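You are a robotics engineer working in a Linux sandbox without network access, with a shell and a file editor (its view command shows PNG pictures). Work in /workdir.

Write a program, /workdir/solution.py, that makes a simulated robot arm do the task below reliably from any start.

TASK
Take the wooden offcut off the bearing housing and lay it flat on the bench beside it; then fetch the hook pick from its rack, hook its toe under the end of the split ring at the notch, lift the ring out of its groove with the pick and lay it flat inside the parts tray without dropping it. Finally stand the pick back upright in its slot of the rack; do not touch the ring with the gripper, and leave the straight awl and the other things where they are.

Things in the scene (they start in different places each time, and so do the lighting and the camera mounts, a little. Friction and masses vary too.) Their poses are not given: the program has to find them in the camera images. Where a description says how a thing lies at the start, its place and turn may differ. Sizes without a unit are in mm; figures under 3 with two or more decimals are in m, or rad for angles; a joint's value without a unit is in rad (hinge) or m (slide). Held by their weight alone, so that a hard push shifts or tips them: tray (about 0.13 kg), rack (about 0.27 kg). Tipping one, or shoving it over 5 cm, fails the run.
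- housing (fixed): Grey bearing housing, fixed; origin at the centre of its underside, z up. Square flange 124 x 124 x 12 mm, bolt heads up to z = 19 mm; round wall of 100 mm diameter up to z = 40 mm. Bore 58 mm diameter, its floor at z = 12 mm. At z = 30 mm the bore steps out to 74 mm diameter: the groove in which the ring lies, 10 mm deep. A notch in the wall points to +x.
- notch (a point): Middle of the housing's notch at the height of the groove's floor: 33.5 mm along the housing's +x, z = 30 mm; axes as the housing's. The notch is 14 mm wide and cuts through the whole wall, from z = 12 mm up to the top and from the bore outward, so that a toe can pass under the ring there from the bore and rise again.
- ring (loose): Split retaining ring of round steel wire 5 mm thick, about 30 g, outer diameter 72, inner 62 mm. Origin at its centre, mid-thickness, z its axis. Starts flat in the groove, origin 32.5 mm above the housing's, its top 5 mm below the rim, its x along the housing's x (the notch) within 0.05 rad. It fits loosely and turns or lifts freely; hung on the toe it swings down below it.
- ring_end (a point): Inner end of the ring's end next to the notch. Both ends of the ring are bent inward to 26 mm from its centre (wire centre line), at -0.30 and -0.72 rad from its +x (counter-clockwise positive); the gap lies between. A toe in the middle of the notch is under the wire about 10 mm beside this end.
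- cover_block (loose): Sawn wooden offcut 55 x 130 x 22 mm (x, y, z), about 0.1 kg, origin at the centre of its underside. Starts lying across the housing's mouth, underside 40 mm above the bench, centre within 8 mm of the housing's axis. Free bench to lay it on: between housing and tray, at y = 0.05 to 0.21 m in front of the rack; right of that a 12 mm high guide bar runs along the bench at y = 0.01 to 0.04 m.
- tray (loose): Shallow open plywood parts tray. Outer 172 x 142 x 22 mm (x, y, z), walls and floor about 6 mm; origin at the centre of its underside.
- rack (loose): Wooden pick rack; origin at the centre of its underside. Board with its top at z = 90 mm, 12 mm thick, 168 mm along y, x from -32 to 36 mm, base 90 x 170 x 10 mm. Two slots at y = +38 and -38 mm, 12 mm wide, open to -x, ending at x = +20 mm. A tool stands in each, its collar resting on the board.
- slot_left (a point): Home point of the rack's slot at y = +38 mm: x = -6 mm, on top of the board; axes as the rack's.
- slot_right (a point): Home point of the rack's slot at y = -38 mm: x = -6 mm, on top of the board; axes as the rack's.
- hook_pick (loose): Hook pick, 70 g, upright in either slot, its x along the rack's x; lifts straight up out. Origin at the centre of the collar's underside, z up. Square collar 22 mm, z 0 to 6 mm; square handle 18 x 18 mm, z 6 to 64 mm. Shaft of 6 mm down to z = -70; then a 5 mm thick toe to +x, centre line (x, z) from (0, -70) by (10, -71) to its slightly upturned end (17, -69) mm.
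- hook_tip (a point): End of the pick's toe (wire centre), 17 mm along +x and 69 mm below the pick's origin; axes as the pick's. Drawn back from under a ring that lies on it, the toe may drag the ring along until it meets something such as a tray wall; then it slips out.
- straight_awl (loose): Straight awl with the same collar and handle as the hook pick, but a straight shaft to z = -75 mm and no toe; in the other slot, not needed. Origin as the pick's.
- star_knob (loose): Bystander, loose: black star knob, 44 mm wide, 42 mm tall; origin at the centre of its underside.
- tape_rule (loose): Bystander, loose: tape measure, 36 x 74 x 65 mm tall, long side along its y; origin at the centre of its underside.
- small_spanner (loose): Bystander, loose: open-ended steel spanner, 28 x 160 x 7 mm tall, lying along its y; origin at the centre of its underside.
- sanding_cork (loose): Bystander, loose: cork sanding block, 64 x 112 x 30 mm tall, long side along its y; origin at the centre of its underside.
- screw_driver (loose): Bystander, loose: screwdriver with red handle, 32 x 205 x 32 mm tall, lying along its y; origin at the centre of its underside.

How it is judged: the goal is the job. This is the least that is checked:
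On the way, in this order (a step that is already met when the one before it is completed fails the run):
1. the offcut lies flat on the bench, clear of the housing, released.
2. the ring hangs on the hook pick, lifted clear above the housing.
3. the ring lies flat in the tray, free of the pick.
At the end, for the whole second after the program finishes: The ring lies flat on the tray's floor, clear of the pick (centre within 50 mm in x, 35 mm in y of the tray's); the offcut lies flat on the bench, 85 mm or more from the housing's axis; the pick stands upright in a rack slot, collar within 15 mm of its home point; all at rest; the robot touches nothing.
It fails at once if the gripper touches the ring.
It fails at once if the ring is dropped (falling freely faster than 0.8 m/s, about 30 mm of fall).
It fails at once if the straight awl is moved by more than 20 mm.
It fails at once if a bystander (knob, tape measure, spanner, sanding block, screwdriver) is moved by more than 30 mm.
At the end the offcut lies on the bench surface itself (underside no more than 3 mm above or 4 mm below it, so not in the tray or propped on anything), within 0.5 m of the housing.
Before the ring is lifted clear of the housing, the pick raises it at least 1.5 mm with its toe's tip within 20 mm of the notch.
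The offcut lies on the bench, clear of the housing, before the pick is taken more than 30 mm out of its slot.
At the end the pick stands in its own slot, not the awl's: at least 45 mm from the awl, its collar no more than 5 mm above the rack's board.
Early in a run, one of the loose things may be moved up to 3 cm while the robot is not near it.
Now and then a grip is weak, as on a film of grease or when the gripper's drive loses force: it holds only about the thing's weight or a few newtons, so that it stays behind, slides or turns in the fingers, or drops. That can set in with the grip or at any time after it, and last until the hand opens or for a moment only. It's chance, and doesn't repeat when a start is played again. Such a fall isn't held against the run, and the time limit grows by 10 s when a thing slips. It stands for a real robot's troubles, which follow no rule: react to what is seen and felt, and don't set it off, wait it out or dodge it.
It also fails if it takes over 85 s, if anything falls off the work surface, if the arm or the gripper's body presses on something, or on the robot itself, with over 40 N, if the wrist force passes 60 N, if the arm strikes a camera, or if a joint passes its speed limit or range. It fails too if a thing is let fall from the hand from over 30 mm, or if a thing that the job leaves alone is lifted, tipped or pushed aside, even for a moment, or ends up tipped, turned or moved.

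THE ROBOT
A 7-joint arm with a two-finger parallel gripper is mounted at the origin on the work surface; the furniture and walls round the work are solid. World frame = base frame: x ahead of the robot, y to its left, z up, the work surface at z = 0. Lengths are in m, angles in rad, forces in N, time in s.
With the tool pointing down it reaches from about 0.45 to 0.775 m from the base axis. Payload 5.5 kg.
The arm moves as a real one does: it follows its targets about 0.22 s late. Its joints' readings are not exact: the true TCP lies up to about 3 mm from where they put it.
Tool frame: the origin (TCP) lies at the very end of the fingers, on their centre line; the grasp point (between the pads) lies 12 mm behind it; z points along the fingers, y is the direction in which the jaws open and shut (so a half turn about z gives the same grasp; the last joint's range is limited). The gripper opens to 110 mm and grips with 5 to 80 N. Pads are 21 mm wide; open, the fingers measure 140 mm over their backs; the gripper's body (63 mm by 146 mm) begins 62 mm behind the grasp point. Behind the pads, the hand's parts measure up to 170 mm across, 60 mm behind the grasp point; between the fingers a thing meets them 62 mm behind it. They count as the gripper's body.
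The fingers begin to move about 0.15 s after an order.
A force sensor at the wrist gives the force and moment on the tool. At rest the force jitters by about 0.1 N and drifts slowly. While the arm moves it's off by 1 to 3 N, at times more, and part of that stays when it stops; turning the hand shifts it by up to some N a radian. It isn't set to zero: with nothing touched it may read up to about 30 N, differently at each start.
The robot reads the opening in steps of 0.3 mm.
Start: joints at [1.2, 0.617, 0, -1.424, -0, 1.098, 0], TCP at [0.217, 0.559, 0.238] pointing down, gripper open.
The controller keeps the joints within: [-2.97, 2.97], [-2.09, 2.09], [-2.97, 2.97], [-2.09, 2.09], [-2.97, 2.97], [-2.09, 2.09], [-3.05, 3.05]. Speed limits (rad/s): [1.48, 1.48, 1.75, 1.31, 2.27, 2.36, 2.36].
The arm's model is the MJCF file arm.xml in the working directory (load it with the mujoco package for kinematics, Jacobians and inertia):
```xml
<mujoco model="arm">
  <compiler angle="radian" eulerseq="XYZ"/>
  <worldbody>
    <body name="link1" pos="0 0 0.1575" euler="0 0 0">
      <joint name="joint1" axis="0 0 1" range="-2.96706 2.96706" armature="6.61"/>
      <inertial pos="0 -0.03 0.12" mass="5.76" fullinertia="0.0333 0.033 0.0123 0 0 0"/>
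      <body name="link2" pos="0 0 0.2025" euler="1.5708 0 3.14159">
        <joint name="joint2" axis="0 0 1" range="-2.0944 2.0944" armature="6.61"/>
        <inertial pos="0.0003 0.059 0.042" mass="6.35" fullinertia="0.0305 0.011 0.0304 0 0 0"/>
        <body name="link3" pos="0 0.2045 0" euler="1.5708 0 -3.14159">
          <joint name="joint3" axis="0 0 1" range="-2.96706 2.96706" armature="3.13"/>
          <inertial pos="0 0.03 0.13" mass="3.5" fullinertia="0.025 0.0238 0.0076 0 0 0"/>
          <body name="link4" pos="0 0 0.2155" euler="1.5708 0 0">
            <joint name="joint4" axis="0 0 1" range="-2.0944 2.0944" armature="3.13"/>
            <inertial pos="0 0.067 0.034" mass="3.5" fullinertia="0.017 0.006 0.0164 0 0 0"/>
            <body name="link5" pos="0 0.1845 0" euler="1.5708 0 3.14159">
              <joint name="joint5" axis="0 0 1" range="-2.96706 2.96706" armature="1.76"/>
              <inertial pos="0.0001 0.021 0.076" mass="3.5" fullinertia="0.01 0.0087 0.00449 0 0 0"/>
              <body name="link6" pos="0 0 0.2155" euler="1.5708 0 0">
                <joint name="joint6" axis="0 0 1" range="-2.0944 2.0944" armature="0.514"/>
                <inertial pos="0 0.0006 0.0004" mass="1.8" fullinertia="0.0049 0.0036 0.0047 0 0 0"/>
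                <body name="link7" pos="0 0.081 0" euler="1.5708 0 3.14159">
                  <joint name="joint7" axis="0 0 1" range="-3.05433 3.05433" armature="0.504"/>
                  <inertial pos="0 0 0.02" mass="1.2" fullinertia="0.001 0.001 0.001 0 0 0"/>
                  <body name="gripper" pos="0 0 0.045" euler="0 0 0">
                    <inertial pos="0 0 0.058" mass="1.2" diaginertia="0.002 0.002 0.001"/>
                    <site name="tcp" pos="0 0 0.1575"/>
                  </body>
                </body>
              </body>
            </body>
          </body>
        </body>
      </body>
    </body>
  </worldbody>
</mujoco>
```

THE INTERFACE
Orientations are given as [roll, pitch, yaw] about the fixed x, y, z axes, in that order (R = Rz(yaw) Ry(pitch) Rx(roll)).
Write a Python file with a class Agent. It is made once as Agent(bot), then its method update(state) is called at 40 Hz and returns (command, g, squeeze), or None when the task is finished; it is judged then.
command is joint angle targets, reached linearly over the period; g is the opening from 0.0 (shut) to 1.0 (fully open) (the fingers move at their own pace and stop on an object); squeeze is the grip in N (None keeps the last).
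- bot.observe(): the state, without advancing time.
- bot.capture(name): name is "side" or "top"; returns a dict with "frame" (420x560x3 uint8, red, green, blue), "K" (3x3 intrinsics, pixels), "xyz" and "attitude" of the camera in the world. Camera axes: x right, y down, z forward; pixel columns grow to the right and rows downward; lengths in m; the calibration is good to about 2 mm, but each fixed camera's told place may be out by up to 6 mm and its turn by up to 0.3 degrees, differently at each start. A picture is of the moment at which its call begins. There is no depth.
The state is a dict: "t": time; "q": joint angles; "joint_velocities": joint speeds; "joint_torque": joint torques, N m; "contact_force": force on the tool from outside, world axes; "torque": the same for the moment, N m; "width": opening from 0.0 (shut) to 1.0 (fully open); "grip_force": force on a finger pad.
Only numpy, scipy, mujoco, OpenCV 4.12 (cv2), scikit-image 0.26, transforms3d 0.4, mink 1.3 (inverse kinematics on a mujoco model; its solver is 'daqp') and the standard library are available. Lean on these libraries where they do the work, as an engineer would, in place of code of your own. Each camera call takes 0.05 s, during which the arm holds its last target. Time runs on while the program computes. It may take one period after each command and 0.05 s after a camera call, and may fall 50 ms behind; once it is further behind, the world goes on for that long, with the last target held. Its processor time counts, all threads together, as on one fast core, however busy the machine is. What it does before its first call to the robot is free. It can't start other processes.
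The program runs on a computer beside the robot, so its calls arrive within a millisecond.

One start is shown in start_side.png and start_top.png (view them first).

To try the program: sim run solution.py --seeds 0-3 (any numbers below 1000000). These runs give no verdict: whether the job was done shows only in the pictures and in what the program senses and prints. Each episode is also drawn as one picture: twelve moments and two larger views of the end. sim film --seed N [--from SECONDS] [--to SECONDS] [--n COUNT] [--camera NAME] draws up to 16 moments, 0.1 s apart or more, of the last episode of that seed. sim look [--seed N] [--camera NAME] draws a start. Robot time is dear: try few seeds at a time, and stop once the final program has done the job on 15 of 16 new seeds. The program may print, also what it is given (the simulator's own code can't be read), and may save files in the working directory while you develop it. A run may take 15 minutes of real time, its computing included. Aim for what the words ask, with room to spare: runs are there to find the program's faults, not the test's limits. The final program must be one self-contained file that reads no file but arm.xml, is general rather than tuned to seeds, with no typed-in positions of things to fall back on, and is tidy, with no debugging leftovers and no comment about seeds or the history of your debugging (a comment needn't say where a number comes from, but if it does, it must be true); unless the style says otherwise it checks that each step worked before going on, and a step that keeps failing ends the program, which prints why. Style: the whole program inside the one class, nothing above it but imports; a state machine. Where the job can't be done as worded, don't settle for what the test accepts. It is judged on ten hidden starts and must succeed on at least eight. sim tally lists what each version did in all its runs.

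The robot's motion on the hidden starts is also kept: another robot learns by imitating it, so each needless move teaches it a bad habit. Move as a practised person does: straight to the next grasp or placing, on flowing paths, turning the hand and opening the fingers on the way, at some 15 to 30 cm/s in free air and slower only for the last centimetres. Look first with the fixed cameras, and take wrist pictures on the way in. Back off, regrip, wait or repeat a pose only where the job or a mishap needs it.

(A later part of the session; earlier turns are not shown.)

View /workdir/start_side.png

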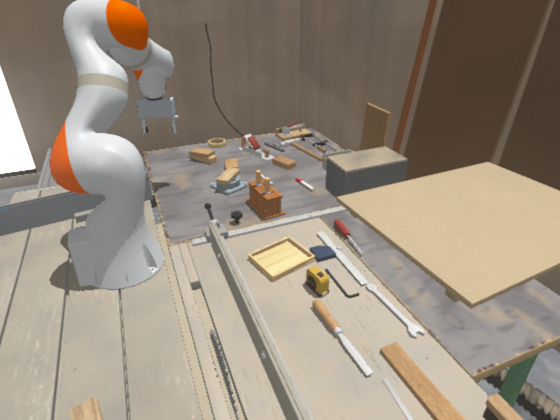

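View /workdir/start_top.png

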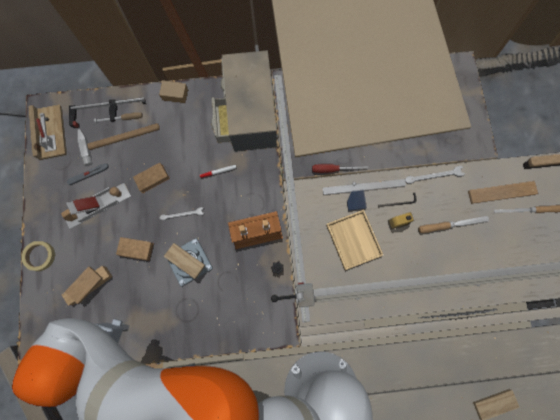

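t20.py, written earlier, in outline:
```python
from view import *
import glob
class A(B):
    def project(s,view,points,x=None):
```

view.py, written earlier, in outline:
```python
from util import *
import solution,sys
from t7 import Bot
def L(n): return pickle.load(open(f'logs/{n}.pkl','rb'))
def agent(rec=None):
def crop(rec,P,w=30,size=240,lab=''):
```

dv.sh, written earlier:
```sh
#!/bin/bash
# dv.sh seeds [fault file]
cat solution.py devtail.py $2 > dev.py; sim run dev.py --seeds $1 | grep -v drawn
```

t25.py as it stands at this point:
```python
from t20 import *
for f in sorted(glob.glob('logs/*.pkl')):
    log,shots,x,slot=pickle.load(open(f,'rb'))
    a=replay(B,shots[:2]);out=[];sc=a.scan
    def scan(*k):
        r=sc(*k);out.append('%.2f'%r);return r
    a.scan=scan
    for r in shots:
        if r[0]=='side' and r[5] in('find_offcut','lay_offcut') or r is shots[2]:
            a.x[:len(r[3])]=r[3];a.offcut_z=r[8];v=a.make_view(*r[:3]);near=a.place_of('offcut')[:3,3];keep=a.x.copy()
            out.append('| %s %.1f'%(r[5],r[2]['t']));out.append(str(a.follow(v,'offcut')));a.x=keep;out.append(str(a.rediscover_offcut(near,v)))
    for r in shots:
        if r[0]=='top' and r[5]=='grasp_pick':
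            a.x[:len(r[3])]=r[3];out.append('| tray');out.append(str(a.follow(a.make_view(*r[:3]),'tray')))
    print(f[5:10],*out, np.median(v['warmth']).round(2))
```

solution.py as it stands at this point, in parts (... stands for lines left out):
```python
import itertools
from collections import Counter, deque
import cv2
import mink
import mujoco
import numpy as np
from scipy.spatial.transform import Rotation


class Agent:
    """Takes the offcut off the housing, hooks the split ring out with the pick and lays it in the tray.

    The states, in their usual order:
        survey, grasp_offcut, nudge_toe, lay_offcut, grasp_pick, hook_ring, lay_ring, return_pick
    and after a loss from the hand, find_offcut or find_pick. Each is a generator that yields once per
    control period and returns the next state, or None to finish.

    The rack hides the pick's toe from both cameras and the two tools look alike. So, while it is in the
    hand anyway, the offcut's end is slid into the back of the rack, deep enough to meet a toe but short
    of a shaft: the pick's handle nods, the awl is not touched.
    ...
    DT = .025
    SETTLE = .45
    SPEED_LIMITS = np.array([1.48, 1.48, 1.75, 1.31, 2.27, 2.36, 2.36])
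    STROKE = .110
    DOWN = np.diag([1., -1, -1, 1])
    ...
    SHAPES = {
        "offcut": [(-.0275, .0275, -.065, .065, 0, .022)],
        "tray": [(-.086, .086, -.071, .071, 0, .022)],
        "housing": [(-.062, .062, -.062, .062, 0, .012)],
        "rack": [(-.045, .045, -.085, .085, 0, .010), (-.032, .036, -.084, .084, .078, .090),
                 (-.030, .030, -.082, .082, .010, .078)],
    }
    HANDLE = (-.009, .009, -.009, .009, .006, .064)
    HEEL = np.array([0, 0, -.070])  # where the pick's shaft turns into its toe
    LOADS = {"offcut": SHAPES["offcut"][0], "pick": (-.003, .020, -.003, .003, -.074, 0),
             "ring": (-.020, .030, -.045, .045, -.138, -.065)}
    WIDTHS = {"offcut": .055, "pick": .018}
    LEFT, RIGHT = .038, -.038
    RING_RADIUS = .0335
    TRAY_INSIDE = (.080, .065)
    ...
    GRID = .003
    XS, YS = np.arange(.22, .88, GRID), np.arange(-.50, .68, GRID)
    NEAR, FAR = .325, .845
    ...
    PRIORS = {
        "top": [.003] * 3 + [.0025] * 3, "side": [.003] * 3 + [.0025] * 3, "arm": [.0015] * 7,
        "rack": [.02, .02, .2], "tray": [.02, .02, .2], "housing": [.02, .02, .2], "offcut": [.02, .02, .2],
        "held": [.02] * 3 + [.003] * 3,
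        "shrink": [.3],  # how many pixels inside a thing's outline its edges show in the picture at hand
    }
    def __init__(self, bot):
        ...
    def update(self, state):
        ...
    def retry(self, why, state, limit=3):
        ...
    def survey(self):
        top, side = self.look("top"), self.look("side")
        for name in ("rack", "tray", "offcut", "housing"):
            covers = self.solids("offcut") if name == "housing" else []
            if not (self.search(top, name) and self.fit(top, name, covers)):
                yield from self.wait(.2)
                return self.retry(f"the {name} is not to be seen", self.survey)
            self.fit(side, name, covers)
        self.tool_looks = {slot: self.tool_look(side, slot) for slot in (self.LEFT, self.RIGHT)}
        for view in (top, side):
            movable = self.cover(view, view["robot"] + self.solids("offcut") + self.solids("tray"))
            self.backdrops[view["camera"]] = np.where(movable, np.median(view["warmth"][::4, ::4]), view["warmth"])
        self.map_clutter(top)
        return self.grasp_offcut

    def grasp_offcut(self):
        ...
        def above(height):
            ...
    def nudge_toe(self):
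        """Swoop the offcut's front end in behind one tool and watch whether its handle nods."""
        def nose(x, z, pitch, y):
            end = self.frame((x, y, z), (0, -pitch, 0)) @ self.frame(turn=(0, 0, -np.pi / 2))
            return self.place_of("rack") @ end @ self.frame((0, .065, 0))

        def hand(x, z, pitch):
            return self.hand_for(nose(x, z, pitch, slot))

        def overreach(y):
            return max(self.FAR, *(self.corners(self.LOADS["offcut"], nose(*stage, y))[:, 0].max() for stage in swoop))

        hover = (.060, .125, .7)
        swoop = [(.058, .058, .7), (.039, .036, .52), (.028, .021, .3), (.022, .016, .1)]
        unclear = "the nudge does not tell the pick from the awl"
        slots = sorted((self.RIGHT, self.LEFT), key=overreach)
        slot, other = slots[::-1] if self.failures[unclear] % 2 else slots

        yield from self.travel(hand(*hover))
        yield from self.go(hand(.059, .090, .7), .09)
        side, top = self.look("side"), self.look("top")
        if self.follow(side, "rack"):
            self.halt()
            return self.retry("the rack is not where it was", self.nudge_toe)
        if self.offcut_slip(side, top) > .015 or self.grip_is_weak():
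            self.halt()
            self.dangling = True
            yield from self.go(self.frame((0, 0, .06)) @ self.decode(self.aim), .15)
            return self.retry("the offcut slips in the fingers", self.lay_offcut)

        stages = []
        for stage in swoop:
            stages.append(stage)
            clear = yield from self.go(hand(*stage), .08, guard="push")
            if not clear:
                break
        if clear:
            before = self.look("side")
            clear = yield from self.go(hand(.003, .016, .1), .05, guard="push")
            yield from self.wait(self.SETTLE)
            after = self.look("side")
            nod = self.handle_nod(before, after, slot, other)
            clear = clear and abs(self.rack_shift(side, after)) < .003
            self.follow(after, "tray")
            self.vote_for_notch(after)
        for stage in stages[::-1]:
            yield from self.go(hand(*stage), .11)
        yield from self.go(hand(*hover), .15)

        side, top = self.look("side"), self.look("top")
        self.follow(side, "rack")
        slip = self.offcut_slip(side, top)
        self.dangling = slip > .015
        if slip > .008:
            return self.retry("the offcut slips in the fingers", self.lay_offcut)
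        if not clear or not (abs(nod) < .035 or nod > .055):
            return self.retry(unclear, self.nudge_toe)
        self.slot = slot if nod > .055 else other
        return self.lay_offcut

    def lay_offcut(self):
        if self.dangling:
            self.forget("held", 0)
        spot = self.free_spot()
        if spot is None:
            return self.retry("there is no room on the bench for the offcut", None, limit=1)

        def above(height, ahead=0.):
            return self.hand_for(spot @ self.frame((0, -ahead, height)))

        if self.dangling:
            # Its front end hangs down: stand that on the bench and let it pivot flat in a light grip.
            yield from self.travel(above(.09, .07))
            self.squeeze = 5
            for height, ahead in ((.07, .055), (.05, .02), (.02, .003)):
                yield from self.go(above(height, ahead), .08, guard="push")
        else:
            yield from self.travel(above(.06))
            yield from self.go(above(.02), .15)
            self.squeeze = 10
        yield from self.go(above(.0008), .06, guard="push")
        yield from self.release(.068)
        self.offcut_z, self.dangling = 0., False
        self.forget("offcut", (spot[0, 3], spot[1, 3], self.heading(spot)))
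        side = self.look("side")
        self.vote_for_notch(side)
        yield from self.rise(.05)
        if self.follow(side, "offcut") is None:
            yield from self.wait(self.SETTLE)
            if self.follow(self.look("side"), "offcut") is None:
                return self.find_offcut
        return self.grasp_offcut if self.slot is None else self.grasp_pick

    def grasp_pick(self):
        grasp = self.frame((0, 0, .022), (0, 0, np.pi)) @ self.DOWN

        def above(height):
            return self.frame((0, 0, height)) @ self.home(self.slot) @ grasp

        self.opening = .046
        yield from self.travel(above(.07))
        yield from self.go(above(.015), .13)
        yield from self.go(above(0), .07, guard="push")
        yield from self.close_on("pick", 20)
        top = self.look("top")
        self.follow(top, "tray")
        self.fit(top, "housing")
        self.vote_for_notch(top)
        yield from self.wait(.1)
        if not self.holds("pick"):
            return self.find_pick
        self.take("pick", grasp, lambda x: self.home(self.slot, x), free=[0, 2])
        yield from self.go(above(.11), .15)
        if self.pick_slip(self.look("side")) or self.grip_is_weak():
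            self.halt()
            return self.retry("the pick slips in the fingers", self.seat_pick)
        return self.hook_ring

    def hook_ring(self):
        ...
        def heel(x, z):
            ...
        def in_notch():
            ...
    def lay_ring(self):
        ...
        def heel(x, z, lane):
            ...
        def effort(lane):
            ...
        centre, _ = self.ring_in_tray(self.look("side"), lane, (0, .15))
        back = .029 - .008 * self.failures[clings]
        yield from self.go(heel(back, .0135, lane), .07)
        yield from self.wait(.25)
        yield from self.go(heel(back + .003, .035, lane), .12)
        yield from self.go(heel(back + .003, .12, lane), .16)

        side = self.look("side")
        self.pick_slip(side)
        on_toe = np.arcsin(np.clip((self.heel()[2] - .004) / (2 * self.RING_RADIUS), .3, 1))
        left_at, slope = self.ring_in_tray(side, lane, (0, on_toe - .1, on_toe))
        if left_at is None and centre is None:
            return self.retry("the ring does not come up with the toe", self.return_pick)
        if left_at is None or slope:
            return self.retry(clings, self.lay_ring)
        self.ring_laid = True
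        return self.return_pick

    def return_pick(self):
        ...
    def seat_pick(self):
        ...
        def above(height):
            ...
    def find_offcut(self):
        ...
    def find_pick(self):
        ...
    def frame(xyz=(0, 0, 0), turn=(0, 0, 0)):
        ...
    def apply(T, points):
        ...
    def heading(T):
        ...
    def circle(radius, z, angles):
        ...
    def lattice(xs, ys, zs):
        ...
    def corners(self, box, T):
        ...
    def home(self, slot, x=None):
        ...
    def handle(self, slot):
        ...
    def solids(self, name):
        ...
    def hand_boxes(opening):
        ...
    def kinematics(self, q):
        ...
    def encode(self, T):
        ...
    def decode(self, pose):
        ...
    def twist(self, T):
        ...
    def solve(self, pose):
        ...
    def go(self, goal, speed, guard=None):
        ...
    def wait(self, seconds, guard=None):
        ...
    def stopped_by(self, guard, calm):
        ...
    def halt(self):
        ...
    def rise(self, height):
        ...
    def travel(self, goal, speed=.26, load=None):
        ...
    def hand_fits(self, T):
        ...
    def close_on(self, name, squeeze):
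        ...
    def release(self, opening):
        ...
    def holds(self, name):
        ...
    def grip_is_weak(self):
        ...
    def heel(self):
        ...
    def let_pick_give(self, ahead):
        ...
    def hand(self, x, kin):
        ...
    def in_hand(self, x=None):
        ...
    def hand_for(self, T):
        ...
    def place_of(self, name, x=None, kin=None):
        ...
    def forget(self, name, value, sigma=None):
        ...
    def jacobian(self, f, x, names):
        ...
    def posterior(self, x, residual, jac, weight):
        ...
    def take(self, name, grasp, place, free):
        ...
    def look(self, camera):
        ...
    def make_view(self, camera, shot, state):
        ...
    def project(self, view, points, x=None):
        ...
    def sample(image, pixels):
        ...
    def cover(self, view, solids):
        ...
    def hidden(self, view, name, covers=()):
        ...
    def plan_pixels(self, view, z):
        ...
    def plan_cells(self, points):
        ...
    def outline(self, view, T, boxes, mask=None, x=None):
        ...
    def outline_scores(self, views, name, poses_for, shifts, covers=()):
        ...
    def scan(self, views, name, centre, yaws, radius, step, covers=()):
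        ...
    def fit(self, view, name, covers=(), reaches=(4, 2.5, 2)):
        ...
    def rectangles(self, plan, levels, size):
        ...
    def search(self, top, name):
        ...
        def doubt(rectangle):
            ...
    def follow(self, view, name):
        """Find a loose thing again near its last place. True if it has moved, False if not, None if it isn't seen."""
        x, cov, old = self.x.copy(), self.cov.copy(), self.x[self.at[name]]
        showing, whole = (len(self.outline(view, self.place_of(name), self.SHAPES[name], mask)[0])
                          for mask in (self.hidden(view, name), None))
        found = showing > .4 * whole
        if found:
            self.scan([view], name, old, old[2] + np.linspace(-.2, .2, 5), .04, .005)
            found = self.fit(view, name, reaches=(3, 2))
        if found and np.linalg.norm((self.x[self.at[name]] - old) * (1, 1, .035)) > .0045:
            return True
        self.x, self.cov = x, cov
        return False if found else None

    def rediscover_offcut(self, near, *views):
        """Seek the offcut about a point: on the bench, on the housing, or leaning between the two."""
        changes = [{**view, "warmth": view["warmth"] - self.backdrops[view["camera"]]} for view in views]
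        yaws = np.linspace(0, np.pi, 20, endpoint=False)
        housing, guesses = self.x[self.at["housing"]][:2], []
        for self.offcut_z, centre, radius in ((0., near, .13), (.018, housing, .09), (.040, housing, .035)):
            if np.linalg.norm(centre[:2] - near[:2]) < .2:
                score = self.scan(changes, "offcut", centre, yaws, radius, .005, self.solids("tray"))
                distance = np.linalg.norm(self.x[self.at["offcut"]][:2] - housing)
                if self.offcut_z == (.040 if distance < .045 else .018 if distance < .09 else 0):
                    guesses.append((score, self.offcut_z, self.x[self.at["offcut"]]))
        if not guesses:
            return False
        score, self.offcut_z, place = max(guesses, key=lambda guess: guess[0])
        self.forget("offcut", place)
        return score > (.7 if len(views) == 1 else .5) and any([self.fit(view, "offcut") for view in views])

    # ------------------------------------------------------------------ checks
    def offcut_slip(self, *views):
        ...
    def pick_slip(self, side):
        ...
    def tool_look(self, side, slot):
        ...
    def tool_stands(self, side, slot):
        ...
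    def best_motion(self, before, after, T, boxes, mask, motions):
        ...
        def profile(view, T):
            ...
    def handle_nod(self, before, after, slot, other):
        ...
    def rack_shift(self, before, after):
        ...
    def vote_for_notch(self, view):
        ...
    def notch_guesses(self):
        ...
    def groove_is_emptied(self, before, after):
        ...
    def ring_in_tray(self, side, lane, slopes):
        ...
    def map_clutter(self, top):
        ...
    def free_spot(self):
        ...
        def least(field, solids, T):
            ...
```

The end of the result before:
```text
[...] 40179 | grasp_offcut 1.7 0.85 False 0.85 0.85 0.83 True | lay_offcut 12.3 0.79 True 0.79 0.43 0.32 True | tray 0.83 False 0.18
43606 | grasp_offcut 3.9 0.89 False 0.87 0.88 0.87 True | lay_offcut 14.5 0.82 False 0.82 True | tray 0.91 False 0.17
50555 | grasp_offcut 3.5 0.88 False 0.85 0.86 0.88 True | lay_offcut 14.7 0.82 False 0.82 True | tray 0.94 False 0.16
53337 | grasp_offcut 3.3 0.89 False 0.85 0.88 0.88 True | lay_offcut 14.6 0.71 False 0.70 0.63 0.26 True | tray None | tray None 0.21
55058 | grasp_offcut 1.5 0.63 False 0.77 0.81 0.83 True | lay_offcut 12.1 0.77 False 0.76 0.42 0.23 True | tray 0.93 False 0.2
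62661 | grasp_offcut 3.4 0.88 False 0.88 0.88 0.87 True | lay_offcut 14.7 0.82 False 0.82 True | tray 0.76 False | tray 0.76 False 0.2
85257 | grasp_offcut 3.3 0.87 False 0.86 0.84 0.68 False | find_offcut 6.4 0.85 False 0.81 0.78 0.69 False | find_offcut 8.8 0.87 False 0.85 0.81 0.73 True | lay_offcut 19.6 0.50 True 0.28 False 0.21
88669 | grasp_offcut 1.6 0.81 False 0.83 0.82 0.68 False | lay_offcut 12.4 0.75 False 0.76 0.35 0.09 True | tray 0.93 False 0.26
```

```bash
cd /workdir && python - <<'E'
s=open('solution.py').read()
def rep(a,b):
    global s
    assert s.count(a)==1,a
    s=s.replace(a,b)
def between(a,b,new):
    global s
    i=s.index(a);j=s.index(b,i);s=s[:i]+new+s[j:]
rep('''        found = showing > .4 * whole
        if found:
            self.scan([view], name, old, old[2] + np.linspace(-.2, .2, 5), .04, .005)
            found = self.fit(view, name, reaches=(3, 2))
''','''        found = (showing > .4 * whole
                 and self.scan([view], name, old, old[2] + np.linspace(-.2, .2, 5), .04, .005) > .55
                 and self.fit(view, name, reaches=(3, 2)))
''')
between("    def rediscover_offcut","        if not guesses:",'''    def rediscover_offcut(self, near, *views):
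        """Seek the offcut among what has changed since the start: on the bench, on the housing, or leaning on it."""
        changes = [{**view, "warmth": view["warmth"] - self.backdrops[view["camera"]]} for view in views]
        yaws = self.x[self.at["offcut"][2]] + np.linspace(0, np.pi, 20, endpoint=False)
        housing, guesses = self.x[self.at["housing"]][:2], []
        for self.offcut_z, centre, radius, favour in ((0., near, .13, 0), (.018, housing, .09, -.1),
                                                      (.040, housing, .035, .1)):
            if np.linalg.norm(centre[:2] - near[:2]) < .2:
                score = favour + self.scan(changes, "offcut", centre, yaws, radius, .005, self.solids("tray"))
                distance = np.linalg.norm(self.x[self.at["offcut"]][:2] - housing)
                if self.offcut_z == (.040 if distance < .045 else .018 if distance < .09 else 0):
                    guesses.append((score, self.offcut_z, self.x[self.at["offcut"]]))
''')
open('solution.py','w').write(s)
E
sed -i "s/out.append(str(a.rediscover_offcut(near,v)))/out.append(str(a.rediscover_offcut(near,v))+str(a.offcut_z))/" t25.py; python t25.py
cat > t26.py <<'E'
from t20 import *
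for f in sorted(glob.glob('logs/*.pkl')):
    log,shots,x,slot=pickle.load(open(f,'rb'));out=[]
    for r in shots[3:]:
      if r[5] in('grasp_offcut','nudge_toe'):
        a=agent();sc=a.scan
        def scan(*k):
            q=sc(*k);out.append('%.2f'%q);return q
        a.scan=scan;a.x[:len(r[3])]=r[3];n=len(r[3]);a.cov[:n,:n]=r[4];v=a.make_view(*r[:3]);out.append('|'+r[0][0])
        for nm in('rack','tray'):out.append(str(a.follow(v,nm))[0])
    print(f[5:10],*out)
E
python t26.py
```

```text
11749 | grasp_offcut 3.5 0.90 False 0.86 0.89 0.89 True0.04 | lay_offcut 14.5 0.80 False 0.80 True0.0 | tray None 0.18
12914 | grasp_offcut 3.7 0.89 False 0.86 0.89 0.89 True0.04 | lay_offcut 14.6 0.81 False 0.81 True0.0 | tray 0.91 False 0.16
27348 | grasp_offcut 1.1 0.77 False 0.78 0.78 0.84 True0.04 | find_offcut 4.6 0.18 None 0.81 0.39 0.14 True0.0 | lay_offcut 15.9 0.79 False 0.80 0.32 0.13 True0.0 | tray 0.93 False | tray 0.93 False 0.16
28128 | grasp_offcut 3.4 0.89 False 0.85 0.89 0.86 True0.04 | lay_offcut 14.7 0.77 False 0.78 True0.0 | tray 0.93 False 0.2
32585 | grasp_offcut 1.5 0.64 False 0.79 0.81 0.79 True0.04 | lay_offcut 12.4 0.81 False 0.81 0.34 0.31 True0.0 | tray 0.72 False 0.22
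40179 | grasp_offcut 1.7 0.85 False 0.85 0.85 0.82 True0.04 | lay_offcut 12.3 0.79 True 0.79 0.43 0.33 True0.0 | tray 0.83 False 0.18
43606 | grasp_offcut 3.9 0.89 False 0.89 0.89 0.88 True0.04 | lay_offcut 14.5 0.82 False 0.82 True0.0 | tray 0.91 False 0.17
50555 | grasp_offcut 3.5 0.88 False 0.85 0.86 0.88 True0.04 | lay_offcut 14.7 0.82 False 0.82 True0.0 | tray 0.94 False 0.16
53337 | grasp_offcut 3.3 0.89 False 0.84 0.89 0.89 True0.04 | lay_offcut 14.6 0.71 False 0.70 0.62 0.26 True0.0 | tray None | tray None 0.21
55058 | grasp_offcut 1.5 0.63 False 0.79 0.81 0.82 True0.04 | lay_offcut 12.1 0.77 False 0.77 0.42 0.22 True0.0 | tray 0.93 False 0.2
62661 | grasp_offcut 3.4 0.88 False 0.88 0.88 0.87 True0.04 | lay_offcut 14.7 0.82 False 0.82 True0.0 | tray 0.76 False | tray 0.76 False 0.2
85257 | grasp_offcut 3.3 0.87 False 0.87 0.88 0.80 True0.04 | find_offcut 6.4 0.85 False 0.88 0.87 0.75 True0.04 | find_offcut 8.8 0.87 False 0.85 0.81 0.73 True0.04 | lay_offcut 19.6 0.50 None 0.30 False0.0 0.21
88669 | grasp_offcut 1.6 0.81 False 0.83 0.81 0.72 True0.04 | lay_offcut 12.4 0.75 False 0.75 0.37 0.08 True0.0 | tray 0.93 False 0.26
11749 |t 0.92 F 0.94 T |s N 0.89 F |s 0.81 F 0.89 F |t N N |s 0.81 F 0.90 F |s 0.80 F 0.90 F |s 0.80 F 0.90 F |t N N
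12914 |t 0.92 F 0.94 T |s N 0.88 F |s 0.81 F 0.90 F |t N 0.88 F |s 0.64 F 0.90 F |s 0.64 F 0.90 F |s 0.79 F 0.90 F |t N 0.88 F
27348 |t 0.91 F 0.92 F |s 0.86 F 0.81 T |s 0.85 F 0.81 T |t 0.91 F 0.91 T |s 0.85 F 0.86 F |s 0.85 F 0.86 F |t N 0.93 F |s 0.84 F 0.87 F |s 0.82 F 0.87 F |s 0.85 F 0.87 F |t N 0.93 F
28128 |t 0.92 F 0.93 T |s N 0.77 F |s 0.81 F 0.78 F |t N 0.93 F |s 0.80 F 0.77 F |s 0.78 F 0.77 F |s 0.81 F 0.77 F |t N 0.93 F
32585 |t 0.92 F 0.94 F |s 0.88 F 0.92 T |s 0.84 F 0.93 T |t N 0.93 T |s 0.82 F 0.92 T |s 0.81 F 0.92 T |s 0.84 F 0.93 F |t N 0.94 F
40179 |t 0.87 F 0.94 T |s 0.80 F 0.93 F |s 0.82 F 0.93 F |t N 0.94 F |s 0.79 F 0.93 F |s 0.78 F 0.93 F |s 0.82 F 0.93 F |t N 0.94 F
43606 |t 0.92 F 0.94 T |s N 0.83 F |s 0.86 F 0.88 F |t N 0.92 F |s 0.71 F 0.88 F |s 0.72 F 0.88 F |s 0.81 F 0.88 F |t N 0.92 F
50555 |t 0.92 F 0.94 T |s N 0.90 F |s 0.89 F 0.90 F |t N 0.92 F |s 0.87 F 0.90 F |s 0.87 F 0.90 F |s 0.89 F 0.90 F |t N 0.81 F
53337 |t 0.92 F 0.94 T |s N 0.87 F |s 0.89 F 0.85 F |t N N |s 0.88 F 0.85 F |s 0.87 F 0.85 F |s 0.87 F 0.85 F |t N N
55058 |t 0.92 F 0.93 F |s 0.89 F 0.94 F |s 0.89 F 0.94 T |t N 0.73 T |s 0.88 F 0.94 T |s 0.88 F 0.94 T |s 0.89 F 0.93 F |t N 0.75 F
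62661 |t 0.92 F 0.94 T |s N 0.90 F |s 0.88 F 0.90 F |t N N |s 0.88 F 0.90 F |s 0.84 F 0.90 F |s 0.88 F 0.90 F |t N N
85257 |t 0.92 F 0.94 T |s N 0.84 F |s 0.85 F 0.86 F |t 0.92 F 0.94 F |s N 0.84 F |s 0.87 F 0.86 F |t N N |s 0.88 F 0.77 F
88669 |t 0.90 F 0.94 F |s 0.86 F 0.86 T |s 0.86 F 0.86 T |t N 0.93 T |s 0.87 F 0.86 T |s 0.84 F 0.86 T |s 0.86 F 0.85 F |t N 0.93 F
```

```bash
cd /workdir && python - <<'E'
s=open('solution.py').read()
def rep(a,b):
    global s
    assert s.count(a)==1,a
    s=s.replace(a,b)
rep('''        if self.pick_slip(self.look("side")) or self.grip_is_weak():
            self.halt()
            return self.retry("the pick slips in the fingers", self.seat_pick)
''','''        side = self.look("side")
        if self.pick_slip(side) or self.grip_is_weak():
            self.halt()
            return self.retry("the pick slips in the fingers", self.seat_pick)
        self.follow(side, "tray")
''')
open('solution.py','w').write(s)
from view import *
log=L('43606')[0];print([round(l[0]['grip_force'],2) for l in log[240:420:20]])
E
cat > f1.py <<'E'

def FAULT(s, state, r):
    if s._fault is None:
        s._fault = 0; s.grip_is_weak = lambda: False
        s.failures["the nudge does not tell the pick from the awl"] = 1
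    return r
E
cat > f2.py <<'E'

def FAULT(s, state, r):
    if s._fault is None:
        s._fault = 0; s.grip_is_weak = lambda: False
    if s._fault == 0 and s.step.__name__ == 'nudge_toe': s._fault = 1
    if s._fault == 1:
        if not s.held or state['grip_force'] < .05: s._fault = 2
        else: r = (r[0], 54.72 / 110, r[2])
    return r
E
./dv.sh 23-24 f1.py; ./dv.sh 25 f2.py
```

```text
[6.84, 6.22, 6.23, 6.27, 6.27, 6.27, 6.27, 6.27, 6.27]
seed 23: ran (33.2 s)
  peaks (forces smoothed over 0.04 s; joint_speed as a share of its limit): {'wrist_N': 3.71, 'joint_speed': 0.67}
  printed:
    LOG 19793
    [0.0 grasp_offcut]; 3.0 follow(top tray)=True; [3.6 nudge_toe]; 5.4 offcut_slip=0.0003; 8.0 handle_nod=0.0; 8.0 rack_shift=0.0; 9.6 offcut_slip=0.0007; [9.6 lay_offcut]; [13.0 grasp_pick]; [16.6 hook_ring]; 20.6 groove_is_emptied=True; [20.6 lay_ring]; 25.9 ring_in_tray=(0.055, 0.15); 27.4 ring_in_tray=(0.033, 0.0); [27.4 return_pick]; [29.0 seat_pick]; 31.9 tool_stands=True
seed 24: ran (40.69 s, 0.37 s of it while the program computed)
  peaks (forces smoothed over 0.04 s; joint_speed as a share of its limit): {'wrist_N': 5.64, 'joint_speed': 0.58}
  printed:
    LOG 17223
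    Trying again: the offcut does not stay in the hand
    [0.0 grasp_offcut]; 5.0 follow(top tray)=True; [5.5 nudge_toe]; [5.6 find_offcut]; 6.8 rediscover_offcut=True; [6.8 grasp_offcut]; [9.3 nudge_toe]; 12.3 offcut_slip=0.0021; 14.8 handle_nod=0.13; 14.8 rack_shift=0.0; 16.4 offcut_slip=0.0003; [16.4 lay_offcut]; [19.5 grasp_pick]; [22.6 hook_ring]; 27.6 groove_is_emptied=True; [27.6 lay_ring]; 33.8 ring_in_tray=(0.065, 0.0); 35.3 ring_in_tray=(0.038, 0.0); [35.3 return_pick]; [36.5 seat_pick]; 39.3 tool_stands=True
2 run
seed 25: ran (33.62 s)
  peaks (forces smoothed over 0.04 s; joint_speed as a share of its limit): {'wrist_N': 6.88, 'joint_speed': 0.5}
  printed:
    LOG 94229
    [0.0 grasp_offcut]; [3.3 nudge_toe]; 5.5 offcut_slip=0.0029; 7.9 handle_nod=0.0; 7.9 rack_shift=0.0; 7.9 follow(side tray)=True; 9.4 offcut_slip=0.0008; [9.4 lay_offcut]; [12.8 grasp_pick]; [15.9 hook_ring]; 20.1 groove_is_emptied=True; [20.1 lay_ring]; 26.0 ring_in_tray=(0.058, 0.15); 27.4 ring_in_tray=(0.035, 0.0); [27.4 return_pick]; [29.4 seat_pick]; 32.3 tool_stands=True
1 run
```

```bash
cd /workdir && sed -i 's/54.72/54.81/' f2.py && ./dv.sh 26 f2.py; python -c "
from view import *
import glob,os
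n=max(glob.glob('logs/*'),key=os.path.getmtime)[5:10]
log=L(n)[0];print([round(l[0]['grip_force'],2) for l in log[120:520:12]])"
```

```text
seed 26: ran (37.57 s, 0.19 s of it while the program computed)
  peaks (forces smoothed over 0.04 s; joint_speed as a share of its limit): {'wrist_N': 4.43, 'joint_speed': 0.6}
  printed:
    LOG 72816
    Trying again: the offcut does not stay in the hand
    [0.0 grasp_offcut]; [3.5 nudge_toe]; [3.5 find_offcut]; 4.7 rediscover_offcut=True; [4.7 grasp_offcut]; 6.5 follow(top tray)=True; [7.1 nudge_toe]; 9.2 offcut_slip=0.0008; 11.7 handle_nod=0.13; 11.7 rack_shift=0.0; 13.3 offcut_slip=0.0006; [13.3 lay_offcut]; [16.6 grasp_pick]; [19.8 hook_ring]; 23.9 groove_is_emptied=True; [23.9 lay_ring]; 30.2 ring_in_tray=(0.058, 0.15); 31.6 ring_in_tray=(0.035, 0.0); [31.6 return_pick]; [33.4 seat_pick]; 36.2 tool_stands=True
1 run
[5.72, 0.0, 0.0, 0.0, 0.0, 0.0, 0.0, 0.0, 0.0, 0.0, 0.0, 29.78, 29.78, 29.78, 29.78, 29.78, 29.78, 29.78, 29.78, 29.78, 29.78, 29.78, 29.78, 29.78, 29.78, 29.78, 29.78, 29.78, 29.78, 29.78, 29.78, 29.78, 29.78, 29.78]
```

```bash
cd /workdir && ./dv.sh 26 f2.py; python -c "
from view import *
log=L('72816')[0];print([round(l[0]['grip_force'],2) for l in log[120:520:12]])"
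```

```text
seed 26: ran (44.43 s)
  peaks (forces smoothed over 0.04 s; joint_speed as a share of its limit): {'wrist_N': 15.34, 'joint_speed': 0.61}
  printed:
    LOG 72816
    Trying again: the offcut slips in the fingers
    [0.0 grasp_offcut]; [3.5 nudge_toe]; 5.6 offcut_slip=0.0015; 8.1 handle_nod=0.02; 8.1 rack_shift=0.0; 8.1 follow(side tray)=True; 9.7 offcut_slip=0.0101; [9.7 lay_offcut]; 11.8 stopped_by=True; [12.3 grasp_offcut]; 13.7 follow(top tray)=None; [14.3 nudge_toe]; 16.1 offcut_slip=0.0021; 18.6 handle_nod=0.13; 18.6 rack_shift=0.0; 20.1 offcut_slip=0.001; [20.1 lay_offcut]; [23.4 grasp_pick]; [26.6 hook_ring]; 30.8 groove_is_emptied=True; [30.8 lay_ring]; 37.0 ring_in_tray=(0.058, 0.15); 38.5 ring_in_tray=(0.035, 0.0); [38.5 return_pick]; [40.2 seat_pick]; 43.1 tool_stands=True
1 run
[29.96, 29.96, 1.65, 1.66, 1.68, 1.69, 1.68, 1.66, 1.65, 1.65, 1.65, 1.65, 1.65, 1.64, 1.64, 0.0, 30.01, 29.99, 29.99, 29.99, 29.99, 29.99, 29.99, 29.99, 29.99, 29.99, 9.97, 9.99, 9.99, 0.0, 0.0, 0.0, 0.0, 0.0]
```

```bash
cd /workdir && python - <<'E'
s=open('solution.py').read()
def between(a,b,new):
    global s
    i=s.index(a);j=s.index(b,i);s=s[:i]+new+s[j:]
between("        if slip > .008:","        return self.lay_offcut\n\n    def lay_offcut",'''        if clear and nod > .055:
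            self.slot = slot
        elif slip > .0055 or self.grip_is_weak():  # an offcut that gives way tips nothing
            return self.retry("the offcut slips in the fingers", self.lay_offcut)
        elif clear and abs(nod) < .035:
            self.slot = other
        else:
            return self.retry(unclear, self.nudge_toe)
''')
open('solution.py','w').write(s)
E
sed -n 1,450p solution.py; awk 'length>120' solution.py; python -m pyflakes solution.py
```

```text
import itertools
from collections import Counter, deque

import cv2
import mink
import mujoco
import numpy as np
from scipy.spatial.transform import Rotation


class Agent:
    """Takes the offcut off the housing, hooks the split ring out with the pick and lays it in the tray.

    The states, in their usual order:
        survey, grasp_offcut, nudge_toe, lay_offcut, grasp_pick, hook_ring, lay_ring, return_pick
    and after a loss from the hand, find_offcut or find_pick. Each is a generator that yields once per
    control period and returns the next state, or None to finish.

    The rack hides the pick's toe from both cameras and the two tools look alike. So, while it is in the
    hand anyway, the offcut's end is slid into the back of the rack, deep enough to meet a toe but short
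    of a shaft: the pick's handle nods, the awl is not touched.

    One Kalman filter holds the places of the things, the errors of both cameras and of the joint
    readings, and the pose of the thing in the hand. It is fed with silhouette edges found in the
    "warmth" image, log(red / blue), which shadows hardly change.
    """

    DT = .025
    SETTLE = .45
    SPEED_LIMITS = np.array([1.48, 1.48, 1.75, 1.31, 2.27, 2.36, 2.36])
    STROKE = .110
    DOWN = np.diag([1., -1, -1, 1])

    # Boxes are (x0, x1, y0, y1, z0, z1) in the thing's own frame.
    SHAPES = {
        "offcut": [(-.0275, .0275, -.065, .065, 0, .022)],
        "tray": [(-.086, .086, -.071, .071, 0, .022)],
        "housing": [(-.062, .062, -.062, .062, 0, .012)],
        "rack": [(-.045, .045, -.085, .085, 0, .010), (-.032, .036, -.084, .084, .078, .090),
                 (-.030, .030, -.082, .082, .010, .078)],
    }
    HANDLE = (-.009, .009, -.009, .009, .006, .064)
    HEEL = np.array([0, 0, -.070])  # where the pick's shaft turns into its toe
    LOADS = {"offcut": SHAPES["offcut"][0], "pick": (-.003, .020, -.003, .003, -.074, 0),
             "ring": (-.020, .030, -.045, .045, -.138, -.065)}
    WIDTHS = {"offcut": .055, "pick": .018}
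    LEFT, RIGHT = .038, -.038
    RING_RADIUS = .0335
    TRAY_INSIDE = (.080, .065)

    # The bench is mapped on this grid. Between NEAR and FAR in x it is free of tall furniture.
    GRID = .003
    XS, YS = np.arange(.22, .88, GRID), np.arange(-.50, .68, GRID)
    NEAR, FAR = .325, .845

    # What the filter keeps, with prior standard deviations.
    PRIORS = {
        "top": [.003] * 3 + [.0025] * 3, "side": [.003] * 3 + [.0025] * 3, "arm": [.0015] * 7,
        "rack": [.02, .02, .2], "tray": [.02, .02, .2], "housing": [.02, .02, .2], "offcut": [.02, .02, .2],
        "held": [.02] * 3 + [.003] * 3,
        "shrink": [.3],  # how many pixels inside a thing's outline its edges show in the picture at hand
    }

    def __init__(self, bot):
        cv2.setNumThreads(1)
        self.bot = bot
        self.model = mujoco.MjModel.from_xml_path("arm.xml")
        self.data = mujoco.MjData(self.model)
        self.ik = mink.Configuration(self.model)
        self.reach_task = mink.FrameTask("tcp", "site", 1., .3)
        self.posture_task = mink.PostureTask(self.model, [0, 0, .002, 0, .002, 0, 0])
        self.posture_task.set_target(np.zeros(7))
        self.limits = [mink.ConfigurationLimit(self.model, min_distance_from_limits=.02)]
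        ball = np.array([p for p in itertools.product((-1., 0., 1.), repeat=3) if any(p)])
        self.ball = ball / np.linalg.norm(ball, axis=1)[:, None]

        ends = np.cumsum([len(prior) for prior in self.PRIORS.values()])
        self.at = {name: np.arange(end - len(prior), end) for (name, prior), end in zip(self.PRIORS.items(), ends)}
        self.x = np.zeros(ends[-1])
        self.cov = np.diag(np.concatenate(list(self.PRIORS.values())) ** 2)

        self.offcut_z = .040
        self.clutter = np.zeros((len(self.YS), len(self.XS)), bool)
        self.notch_votes = {"top": np.zeros(4), "side": np.zeros(4)}
        self.tool_looks, self.backdrops = {}, {}
        self.slot = None  # the pick's slot, once known
        self.held, self.nominal_hold, self.dangling = None, np.eye(4), False
        self.ring_laid = False
        self.failures = Counter()

        self.state = bot.observe()
        self.q = np.array(self.state["q"])
        self.aim = self.encode(self.kinematics(self.q)[0])
        self.trail = deque([self.q] * 12, 12)
        self.wrenches = deque([np.r_[self.state["contact_force"], self.state["torque"]]], 24)
        self.opening, self.squeeze = self.STROKE, 30
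        self.step = self.survey()

    def update(self, state):
        self.state = state
        self.wrenches.append(np.r_[state["contact_force"], state["torque"]])
        if self.held and not self.holds(self.held):
            self.halt()
            self.step = self.find_offcut() if self.held == "offcut" else self.find_pick()
            self.held = None
        while True:
            try:
                next(self.step)
                break
            except StopIteration as done:
                if done.value is None:
                    return None
                self.step = done.value()
        self.trail.append(self.q)
        command = np.average(self.trail, 0, np.hanning(len(self.trail) + 2)[1:-1])
        return command, self.opening / self.STROKE, self.squeeze

    def retry(self, why, state, limit=3):
        self.failures[why] += 1
        if self.failures[why] >= limit:
            print("Giving up:", why)
            return None
        print("Trying again:", why)
        return state

    # ------------------------------------------------------------------ states

    def survey(self):
        top, side = self.look("top"), self.look("side")
        for name in ("rack", "tray", "offcut", "housing"):
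            covers = self.solids("offcut") if name == "housing" else []
            if not (self.search(top, name) and self.fit(top, name, covers)):
                yield from self.wait(.2)
                return self.retry(f"the {name} is not to be seen", self.survey)
            self.fit(side, name, covers)
        self.tool_looks = {slot: self.tool_look(side, slot) for slot in (self.LEFT, self.RIGHT)}
        for view in (top, side):
            movable = self.cover(view, view["robot"] + self.solids("offcut") + self.solids("tray"))
            self.backdrops[view["camera"]] = np.where(movable, np.median(view["warmth"][::4, ::4]), view["warmth"])
        self.map_clutter(top)
        return self.grasp_offcut

    def grasp_offcut(self):
        """Grip it a little behind its middle, so that its front end (-y) can reach into the rack."""
        grasp = self.frame((0, .008, .0055), (0, 0, -np.pi / 2)) @ self.DOWN
        if abs(self.twist(self.place_of("offcut") @ grasp)) > np.pi / 2:
            self.x[self.at["offcut"][2]] += np.pi

        def above(height):
            return self.frame((0, 0, height)) @ self.place_of("offcut") @ grasp

        self.opening = .088 if self.offcut_z else .074
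        if not self.hand_fits(above(0)):
            if self.slot is not None and not self.offcut_z:
                print("The offcut stays where it fell on the bench: the hand cannot grip it there")
                return self.grasp_pick
            return self.retry("the offcut lies where the hand cannot grip it", None, limit=1)
        yield from self.travel(above(.07))
        if self.follow(self.look("side"), "offcut"):
            yield from self.go(above(.05), .15)
            yield from self.wait(.2)
        yield from self.go(above(.02), .15)
        yield from self.go(above(0), .08, guard="push")
        yield from self.close_on("offcut", 30)
        top = self.look("top")
        self.follow(top, "rack")
        self.follow(top, "tray")
        self.map_clutter(top)
        yield from self.wait(.1)
        if not self.holds("offcut"):
            return self.find_offcut
        self.take("offcut", grasp, lambda x: self.place_of("offcut", x), free=[1, 2])
        yield from self.go(above(.06), .15)
        self.fit(self.look("side"), "held")
        return self.nudge_toe if self.slot is None else self.lay_offcut

    def nudge_toe(self):
        """Swoop the offcut's front end in behind one tool and watch whether its handle nods."""
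        def nose(x, z, pitch, y):
            end = self.frame((x, y, z), (0, -pitch, 0)) @ self.frame(turn=(0, 0, -np.pi / 2))
            return self.place_of("rack") @ end @ self.frame((0, .065, 0))

        def hand(x, z, pitch):
            return self.hand_for(nose(x, z, pitch, slot))

        def overreach(y):
            return max(self.FAR, *(self.corners(self.LOADS["offcut"], nose(*stage, y))[:, 0].max() for stage in swoop))

        hover = (.060, .125, .7)
        swoop = [(.058, .058, .7), (.039, .036, .52), (.028, .021, .3), (.022, .016, .1)]
        unclear = "the nudge does not tell the pick from the awl"
        slots = sorted((self.RIGHT, self.LEFT), key=overreach)
        slot, other = slots[::-1] if self.failures[unclear] % 2 else slots

        yield from self.travel(hand(*hover))
        yield from self.go(hand(.059, .090, .7), .09)
        side, top = self.look("side"), self.look("top")
        if self.follow(side, "rack"):
            self.halt()
            return self.retry("the rack is not where it was", self.nudge_toe)
        if self.offcut_slip(side, top) > .015 or self.grip_is_weak():
            self.halt()
            self.dangling = True
            yield from self.go(self.frame((0, 0, .06)) @ self.decode(self.aim), .15)
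            return self.retry("the offcut slips in the fingers", self.lay_offcut)

        stages = []
        for stage in swoop:
            stages.append(stage)
            clear = yield from self.go(hand(*stage), .08, guard="push")
            if not clear:
                break
        if clear:
            before = self.look("side")
            clear = yield from self.go(hand(.003, .016, .1), .05, guard="push")
            yield from self.wait(self.SETTLE)
            after = self.look("side")
            nod = self.handle_nod(before, after, slot, other)
            clear = clear and abs(self.rack_shift(side, after)) < .003
            self.follow(after, "tray")
            self.vote_for_notch(after)
        for stage in stages[::-1]:
            yield from self.go(hand(*stage), .11)
        yield from self.go(hand(*hover), .15)

        side, top = self.look("side"), self.look("top")
        self.follow(side, "rack")
        slip = self.offcut_slip(side, top)
        self.dangling = slip > .015
        if clear and nod > .055:
            self.slot = slot
        elif slip > .0055 or self.grip_is_weak():  # an offcut that gives way tips nothing
            return self.retry("the offcut slips in the fingers", self.lay_offcut)
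        elif clear and abs(nod) < .035:
            self.slot = other
        else:
            return self.retry(unclear, self.nudge_toe)
        return self.lay_offcut

    def lay_offcut(self):
        if self.dangling:
            self.forget("held", 0)
        spot = self.free_spot()
        if spot is None:
            return self.retry("there is no room on the bench for the offcut", None, limit=1)

        def above(height, ahead=0.):
            return self.hand_for(spot @ self.frame((0, -ahead, height)))

        if self.dangling:
            # Its front end hangs down: stand that on the bench and let it pivot flat in a light grip.
            yield from self.travel(above(.09, .07))
            self.squeeze = 5
            for height, ahead in ((.07, .055), (.05, .02), (.02, .003)):
                yield from self.go(above(height, ahead), .08, guard="push")
        else:
            yield from self.travel(above(.06))
            yield from self.go(above(.02), .15)
            self.squeeze = 10
        yield from self.go(above(.0008), .06, guard="push")
        yield from self.release(.068)
        self.offcut_z, self.dangling = 0., False
        self.forget("offcut", (spot[0, 3], spot[1, 3], self.heading(spot)))
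        side = self.look("side")
        self.vote_for_notch(side)
        yield from self.rise(.05)
        if self.follow(side, "offcut") is None:
            yield from self.wait(self.SETTLE)
            if self.follow(self.look("side"), "offcut") is None:
                return self.find_offcut
        return self.grasp_offcut if self.slot is None else self.grasp_pick

    def grasp_pick(self):
        grasp = self.frame((0, 0, .022), (0, 0, np.pi)) @ self.DOWN

        def above(height):
            return self.frame((0, 0, height)) @ self.home(self.slot) @ grasp

        self.opening = .046
        yield from self.travel(above(.07))
        yield from self.go(above(.015), .13)
        yield from self.go(above(0), .07, guard="push")
        yield from self.close_on("pick", 20)
        top = self.look("top")
        self.follow(top, "tray")
        self.fit(top, "housing")
        self.vote_for_notch(top)
        yield from self.wait(.1)
        if not self.holds("pick"):
            return self.find_pick
        self.take("pick", grasp, lambda x: self.home(self.slot, x), free=[0, 2])
        yield from self.go(above(.11), .15)
        side = self.look("side")
        if self.pick_slip(side) or self.grip_is_weak():
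            self.halt()
            return self.retry("the pick slips in the fingers", self.seat_pick)
        self.follow(side, "tray")
        return self.hook_ring

    def hook_ring(self):
        """Down the bore, out along the notch under the wire, and straight up."""
        blocked, missed = "the toe does not find the notch", "the ring does not come up with the toe"
        notch = self.notch_guesses()[self.failures[blocked]]
        depth, aside, past_cheeks = .025 + .004 * self.failures[missed], .001, .016

        def heel(x, z):
            return self.hand_for(notch @ self.frame((x, aside, z) - self.HEEL))

        def in_notch():
            return self.apply(np.linalg.inv(notch), self.heel())

        yield from self.travel(heel(-.003, .075))
        yield from self.go(heel(-.003, .045), .1)
        before = self.look("side")
        if self.pick_slip(before) or self.grip_is_weak():
            self.halt()
            yield from self.go(heel(-.003, .075), .1)
            return self.retry("the pick slips in the fingers", self.return_pick)
        yield from self.go(heel(-.003, .021), .06, guard="push")

        for _ in range(3):
            if ((yield from self.go(heel(depth, .021), .05, guard="touch"))
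                    and (yield from self.wait(.15, guard="touch"))
                    and (yield from self.go(heel(depth, .040), .05, guard="touch"))):
                break
            moment = notch[:3, :3].T @ (self.wrenches[-1] - np.median(self.wrenches, 0))[3:]
            yield from self.let_pick_give(notch[:3, 0])
            depth = in_notch()[0]
            if depth > past_cheeks:  # it was the shaft that met the ring
                yield from self.go(heel(depth, .040), .05)
                break
            # The toe has met a cheek of the notch: step the way it is pushed.
            aside += np.copysign(.0045, moment[0])
            yield from self.go(heel(depth, .021), .04)
            yield from self.wait(.3)
            depth, past_cheeks = depth + .021, depth + .004
        else:
            yield from self.go(heel(-.003, .021), .05)
            yield from self.go(heel(-.003, .075), .1)
            return self.retry(blocked, self.return_pick)

        yield from self.go(heel(depth, .135), .1)
        if self.groove_is_emptied(before, self.look("side")):
            return self.lay_ring
        # The hand's shadow may mislead: look again from over the rack, where a new try would begin.
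        yield from self.travel(self.hand_for(self.frame((0, 0, .23)) @ self.home(self.slot)), .18, load="ring")
        if self.groove_is_emptied(before, self.look("side")):
            return self.lay_ring
        return self.retry(missed, self.return_pick)

    def lay_ring(self):
        """Stand the ring near a wall of the tray, lean it over, then draw back until the wall strips it off."""
        clings = "the ring does not come off the toe"

        def heel(x, z, lane):
            return self.hand_for(lane @ self.frame((x, 0, z) - self.HEEL))

        def effort(lane):
            ends = [self.encode(heel(x, .07, lane)) for x in (0, .1)]
            cramped = sum(max(0, .43 - end[1]) + .1 * max(0, abs(end[5]) - 2.6) for end in ends)
            return abs(ends[0][5] - self.aim[5]) + 100 * cramped

        lane = min((self.place_of("tray") @ self.frame(turn=(0, 0, k * np.pi / 2))
                    @ self.frame((-self.TRAY_INSIDE[k % 2], 0, 0)) for k in range(4)), key=effort)
        yield from self.travel(heel(.004, .115, lane), .18, load="ring")
        yield from self.go(heel(.006, .095, lane), .08)
        self.pick_slip(self.look("side"))
        yield from self.go(heel(.008, .073, lane), .08)
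        for x, z in ((.030, .069), (.052, .0645), (.072, .056), (.088, .042), (.097, .027), (.099, .0135)):
            if not (yield from self.go(heel(x, z, lane), .065, guard="push")):
                self.x[self.at["held"][2]] -= self.heel()[2] - .0095  # the toe is on the floor
        yield from self.go(heel(.056, .0135, lane), .07)
        centre, _ = self.ring_in_tray(self.look("side"), lane, (0, .15))
        back = .029 - .008 * self.failures[clings]
        yield from self.go(heel(back, .0135, lane), .07)
        yield from self.wait(.25)
        yield from self.go(heel(back + .003, .035, lane), .12)
        yield from self.go(heel(back + .003, .12, lane), .16)

        side = self.look("side")
        self.pick_slip(side)
        on_toe = np.arcsin(np.clip((self.heel()[2] - .004) / (2 * self.RING_RADIUS), .3, 1))
        left_at, slope = self.ring_in_tray(side, lane, (0, on_toe - .1, on_toe))
        if left_at is None and centre is None:
            return self.retry("the ring does not come up with the toe", self.return_pick)
        if left_at is None or slope:
            return self.retry(clings, self.lay_ring)
        self.ring_laid = True
        return self.return_pick

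    def return_pick(self):
        yield from self.travel(self.hand_for(self.frame((0, 0, .105)) @ self.home(self.slot)))
        return self.seat_pick

    def seat_pick(self):
        """Lower the pick through its slot and let go; if the ring is still to do, grip it afresh."""
        missed = "the pick does not go into its slot"
        aside = (0, .003, -.003)[self.failures[missed]]

        def above(height):
            return self.hand_for(self.home(self.slot) @ self.frame((0, aside, height)))

        for height, speed, self.squeeze in ((.06, .07, 20), (.015, .12, 20), (.001, .05, 8)):
            if self.heel()[2] > .020 + height and not (yield from self.go(above(height), speed, guard="push")):
                if self.heel()[2] > .07:
                    yield from self.go(above(.105), .1)
                    self.follow(self.look("side"), "rack")
                    return self.retry(missed, self.return_pick)
                break
        yield from self.release(.046)
        yield from self.rise(.09)
        yield from self.wait(self.SETTLE)
        if not self.tool_stands(self.look("side"), self.slot):
            return self.retry("the pick does not stand in its slot", None, limit=1)
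        return None if self.ring_laid else self.grasp_pick

    def find_offcut(self):
        """Look for a lost offcut: from where the hand is, and failing that with the arm swung aside."""
        lost_at = self.decode(self.aim)[:3, 3]
        self.opening, self.dangling = .074, False
        yield from self.rise(max(.03, .2 - self.aim[2]))
        yield from self.wait(self.SETTLE)
        found = self.rediscover_offcut(lost_at, self.look("side"))
        if not found:
            yield from self.travel(self.decode((self.aim[0] + (.8 if self.aim[0] < .3 else -.8), .52, .25, 0, 0, 0)))
            yield from self.wait(self.SETTLE)
            found = self.rediscover_offcut(lost_at, self.look("top"), self.look("side"))
        if not found:
            return self.retry("the offcut is lost and not to be seen lying flat", None, limit=1)
        return self.retry("the offcut does not stay in the hand", self.grasp_offcut)

    def find_pick(self):
        self.opening = .046
        yield from self.rise(max(.03, .2 - self.aim[2]))
        yield from self.wait(self.SETTLE)
        if not self.tool_stands(self.look("side"), self.slot):
            return self.retry("the pick has fallen outside its slot", None, limit=1)
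        return None if self.ring_laid else self.retry("the pick does not stay in the hand", self.grasp_pick)

    # ------------------------------------------------------------------ geometry

    @staticmethod
    def frame(xyz=(0, 0, 0), turn=(0, 0, 0)):
        T = np.eye(4)
        T[:3, :3] = cv2.Rodrigues(np.array(turn, float))[0]
        T[:3, 3] = xyz
        return T

    @staticmethod
    def apply(T, points):
```

```bash
cd /workdir && python - <<'E'
s=open('solution.py').read()
def rep(a,b):
    global s
    assert s.count(a)==1,a
    s=s.replace(a,b)
rep("lay_ring, return_pick\n","lay_ring, return_pick, seat_pick\n")
rep('''        yield from self.travel(self.hand_for(self.frame((0, 0, .105)) @ self.home(self.slot)))
''','''        """Come in toward the slot's open end, so that the toe has room to pass the closed one."""
        yield from self.travel(self.hand_for(self.home(self.slot) @ self.frame((-.006, 0, .105))))
''')
rep('''            return self.hand_for(self.home(self.slot) @ self.frame((0, aside, height)))

        for height, speed, self.squeeze in ((.06, .07, 20), (.015, .12, 20), (.001, .05, 8)):
''','''            return self.hand_for(self.home(self.slot) @ self.frame((-min(.006, height / 10), aside, height)))

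        for height, speed, squeeze in ((.06, .07, 20), (.015, .12, 20), (.001, .05, 8)):
            self.squeeze = squeeze
''')
rep('''        def in_notch():
            return self.apply(np.linalg.inv(notch), self.heel())

''','')
rep("depth = in_notch()[0]","depth = self.apply(np.linalg.inv(notch), self.heel())[0]")
open('solution.py','w').write(s)
E
sim run solution.py --seeds 100-103
```

```text
seed 100: ran (32.67 s)
  peaks (forces smoothed over 0.04 s; joint_speed as a share of its limit): {'wrist_N': 5.18, 'joint_speed': 0.63}
seed 101: ran (34.58 s)
  peaks (forces smoothed over 0.04 s; joint_speed as a share of its limit): {'wrist_N': 5.55, 'joint_speed': 0.62}
seed 102: ran (33.93 s)
  peaks (forces smoothed over 0.04 s; joint_speed as a share of its limit): {'wrist_N': 3.55, 'joint_speed': 0.57}
seed 103: ran (36.35 s)
  peaks (forces smoothed over 0.04 s; joint_speed as a share of its limit): {'wrist_N': 4.93, 'joint_speed': 0.55}
seed 100 drawn, picture: /workdir/pics/film_53_100.png
seed 101 drawn, picture: /workdir/pics/film_53_101.png
seed 102 drawn, picture: /workdir/pics/film_53_102.png
seed 103 drawn, picture: /workdir/pics/film_53_103.png
4 run
```

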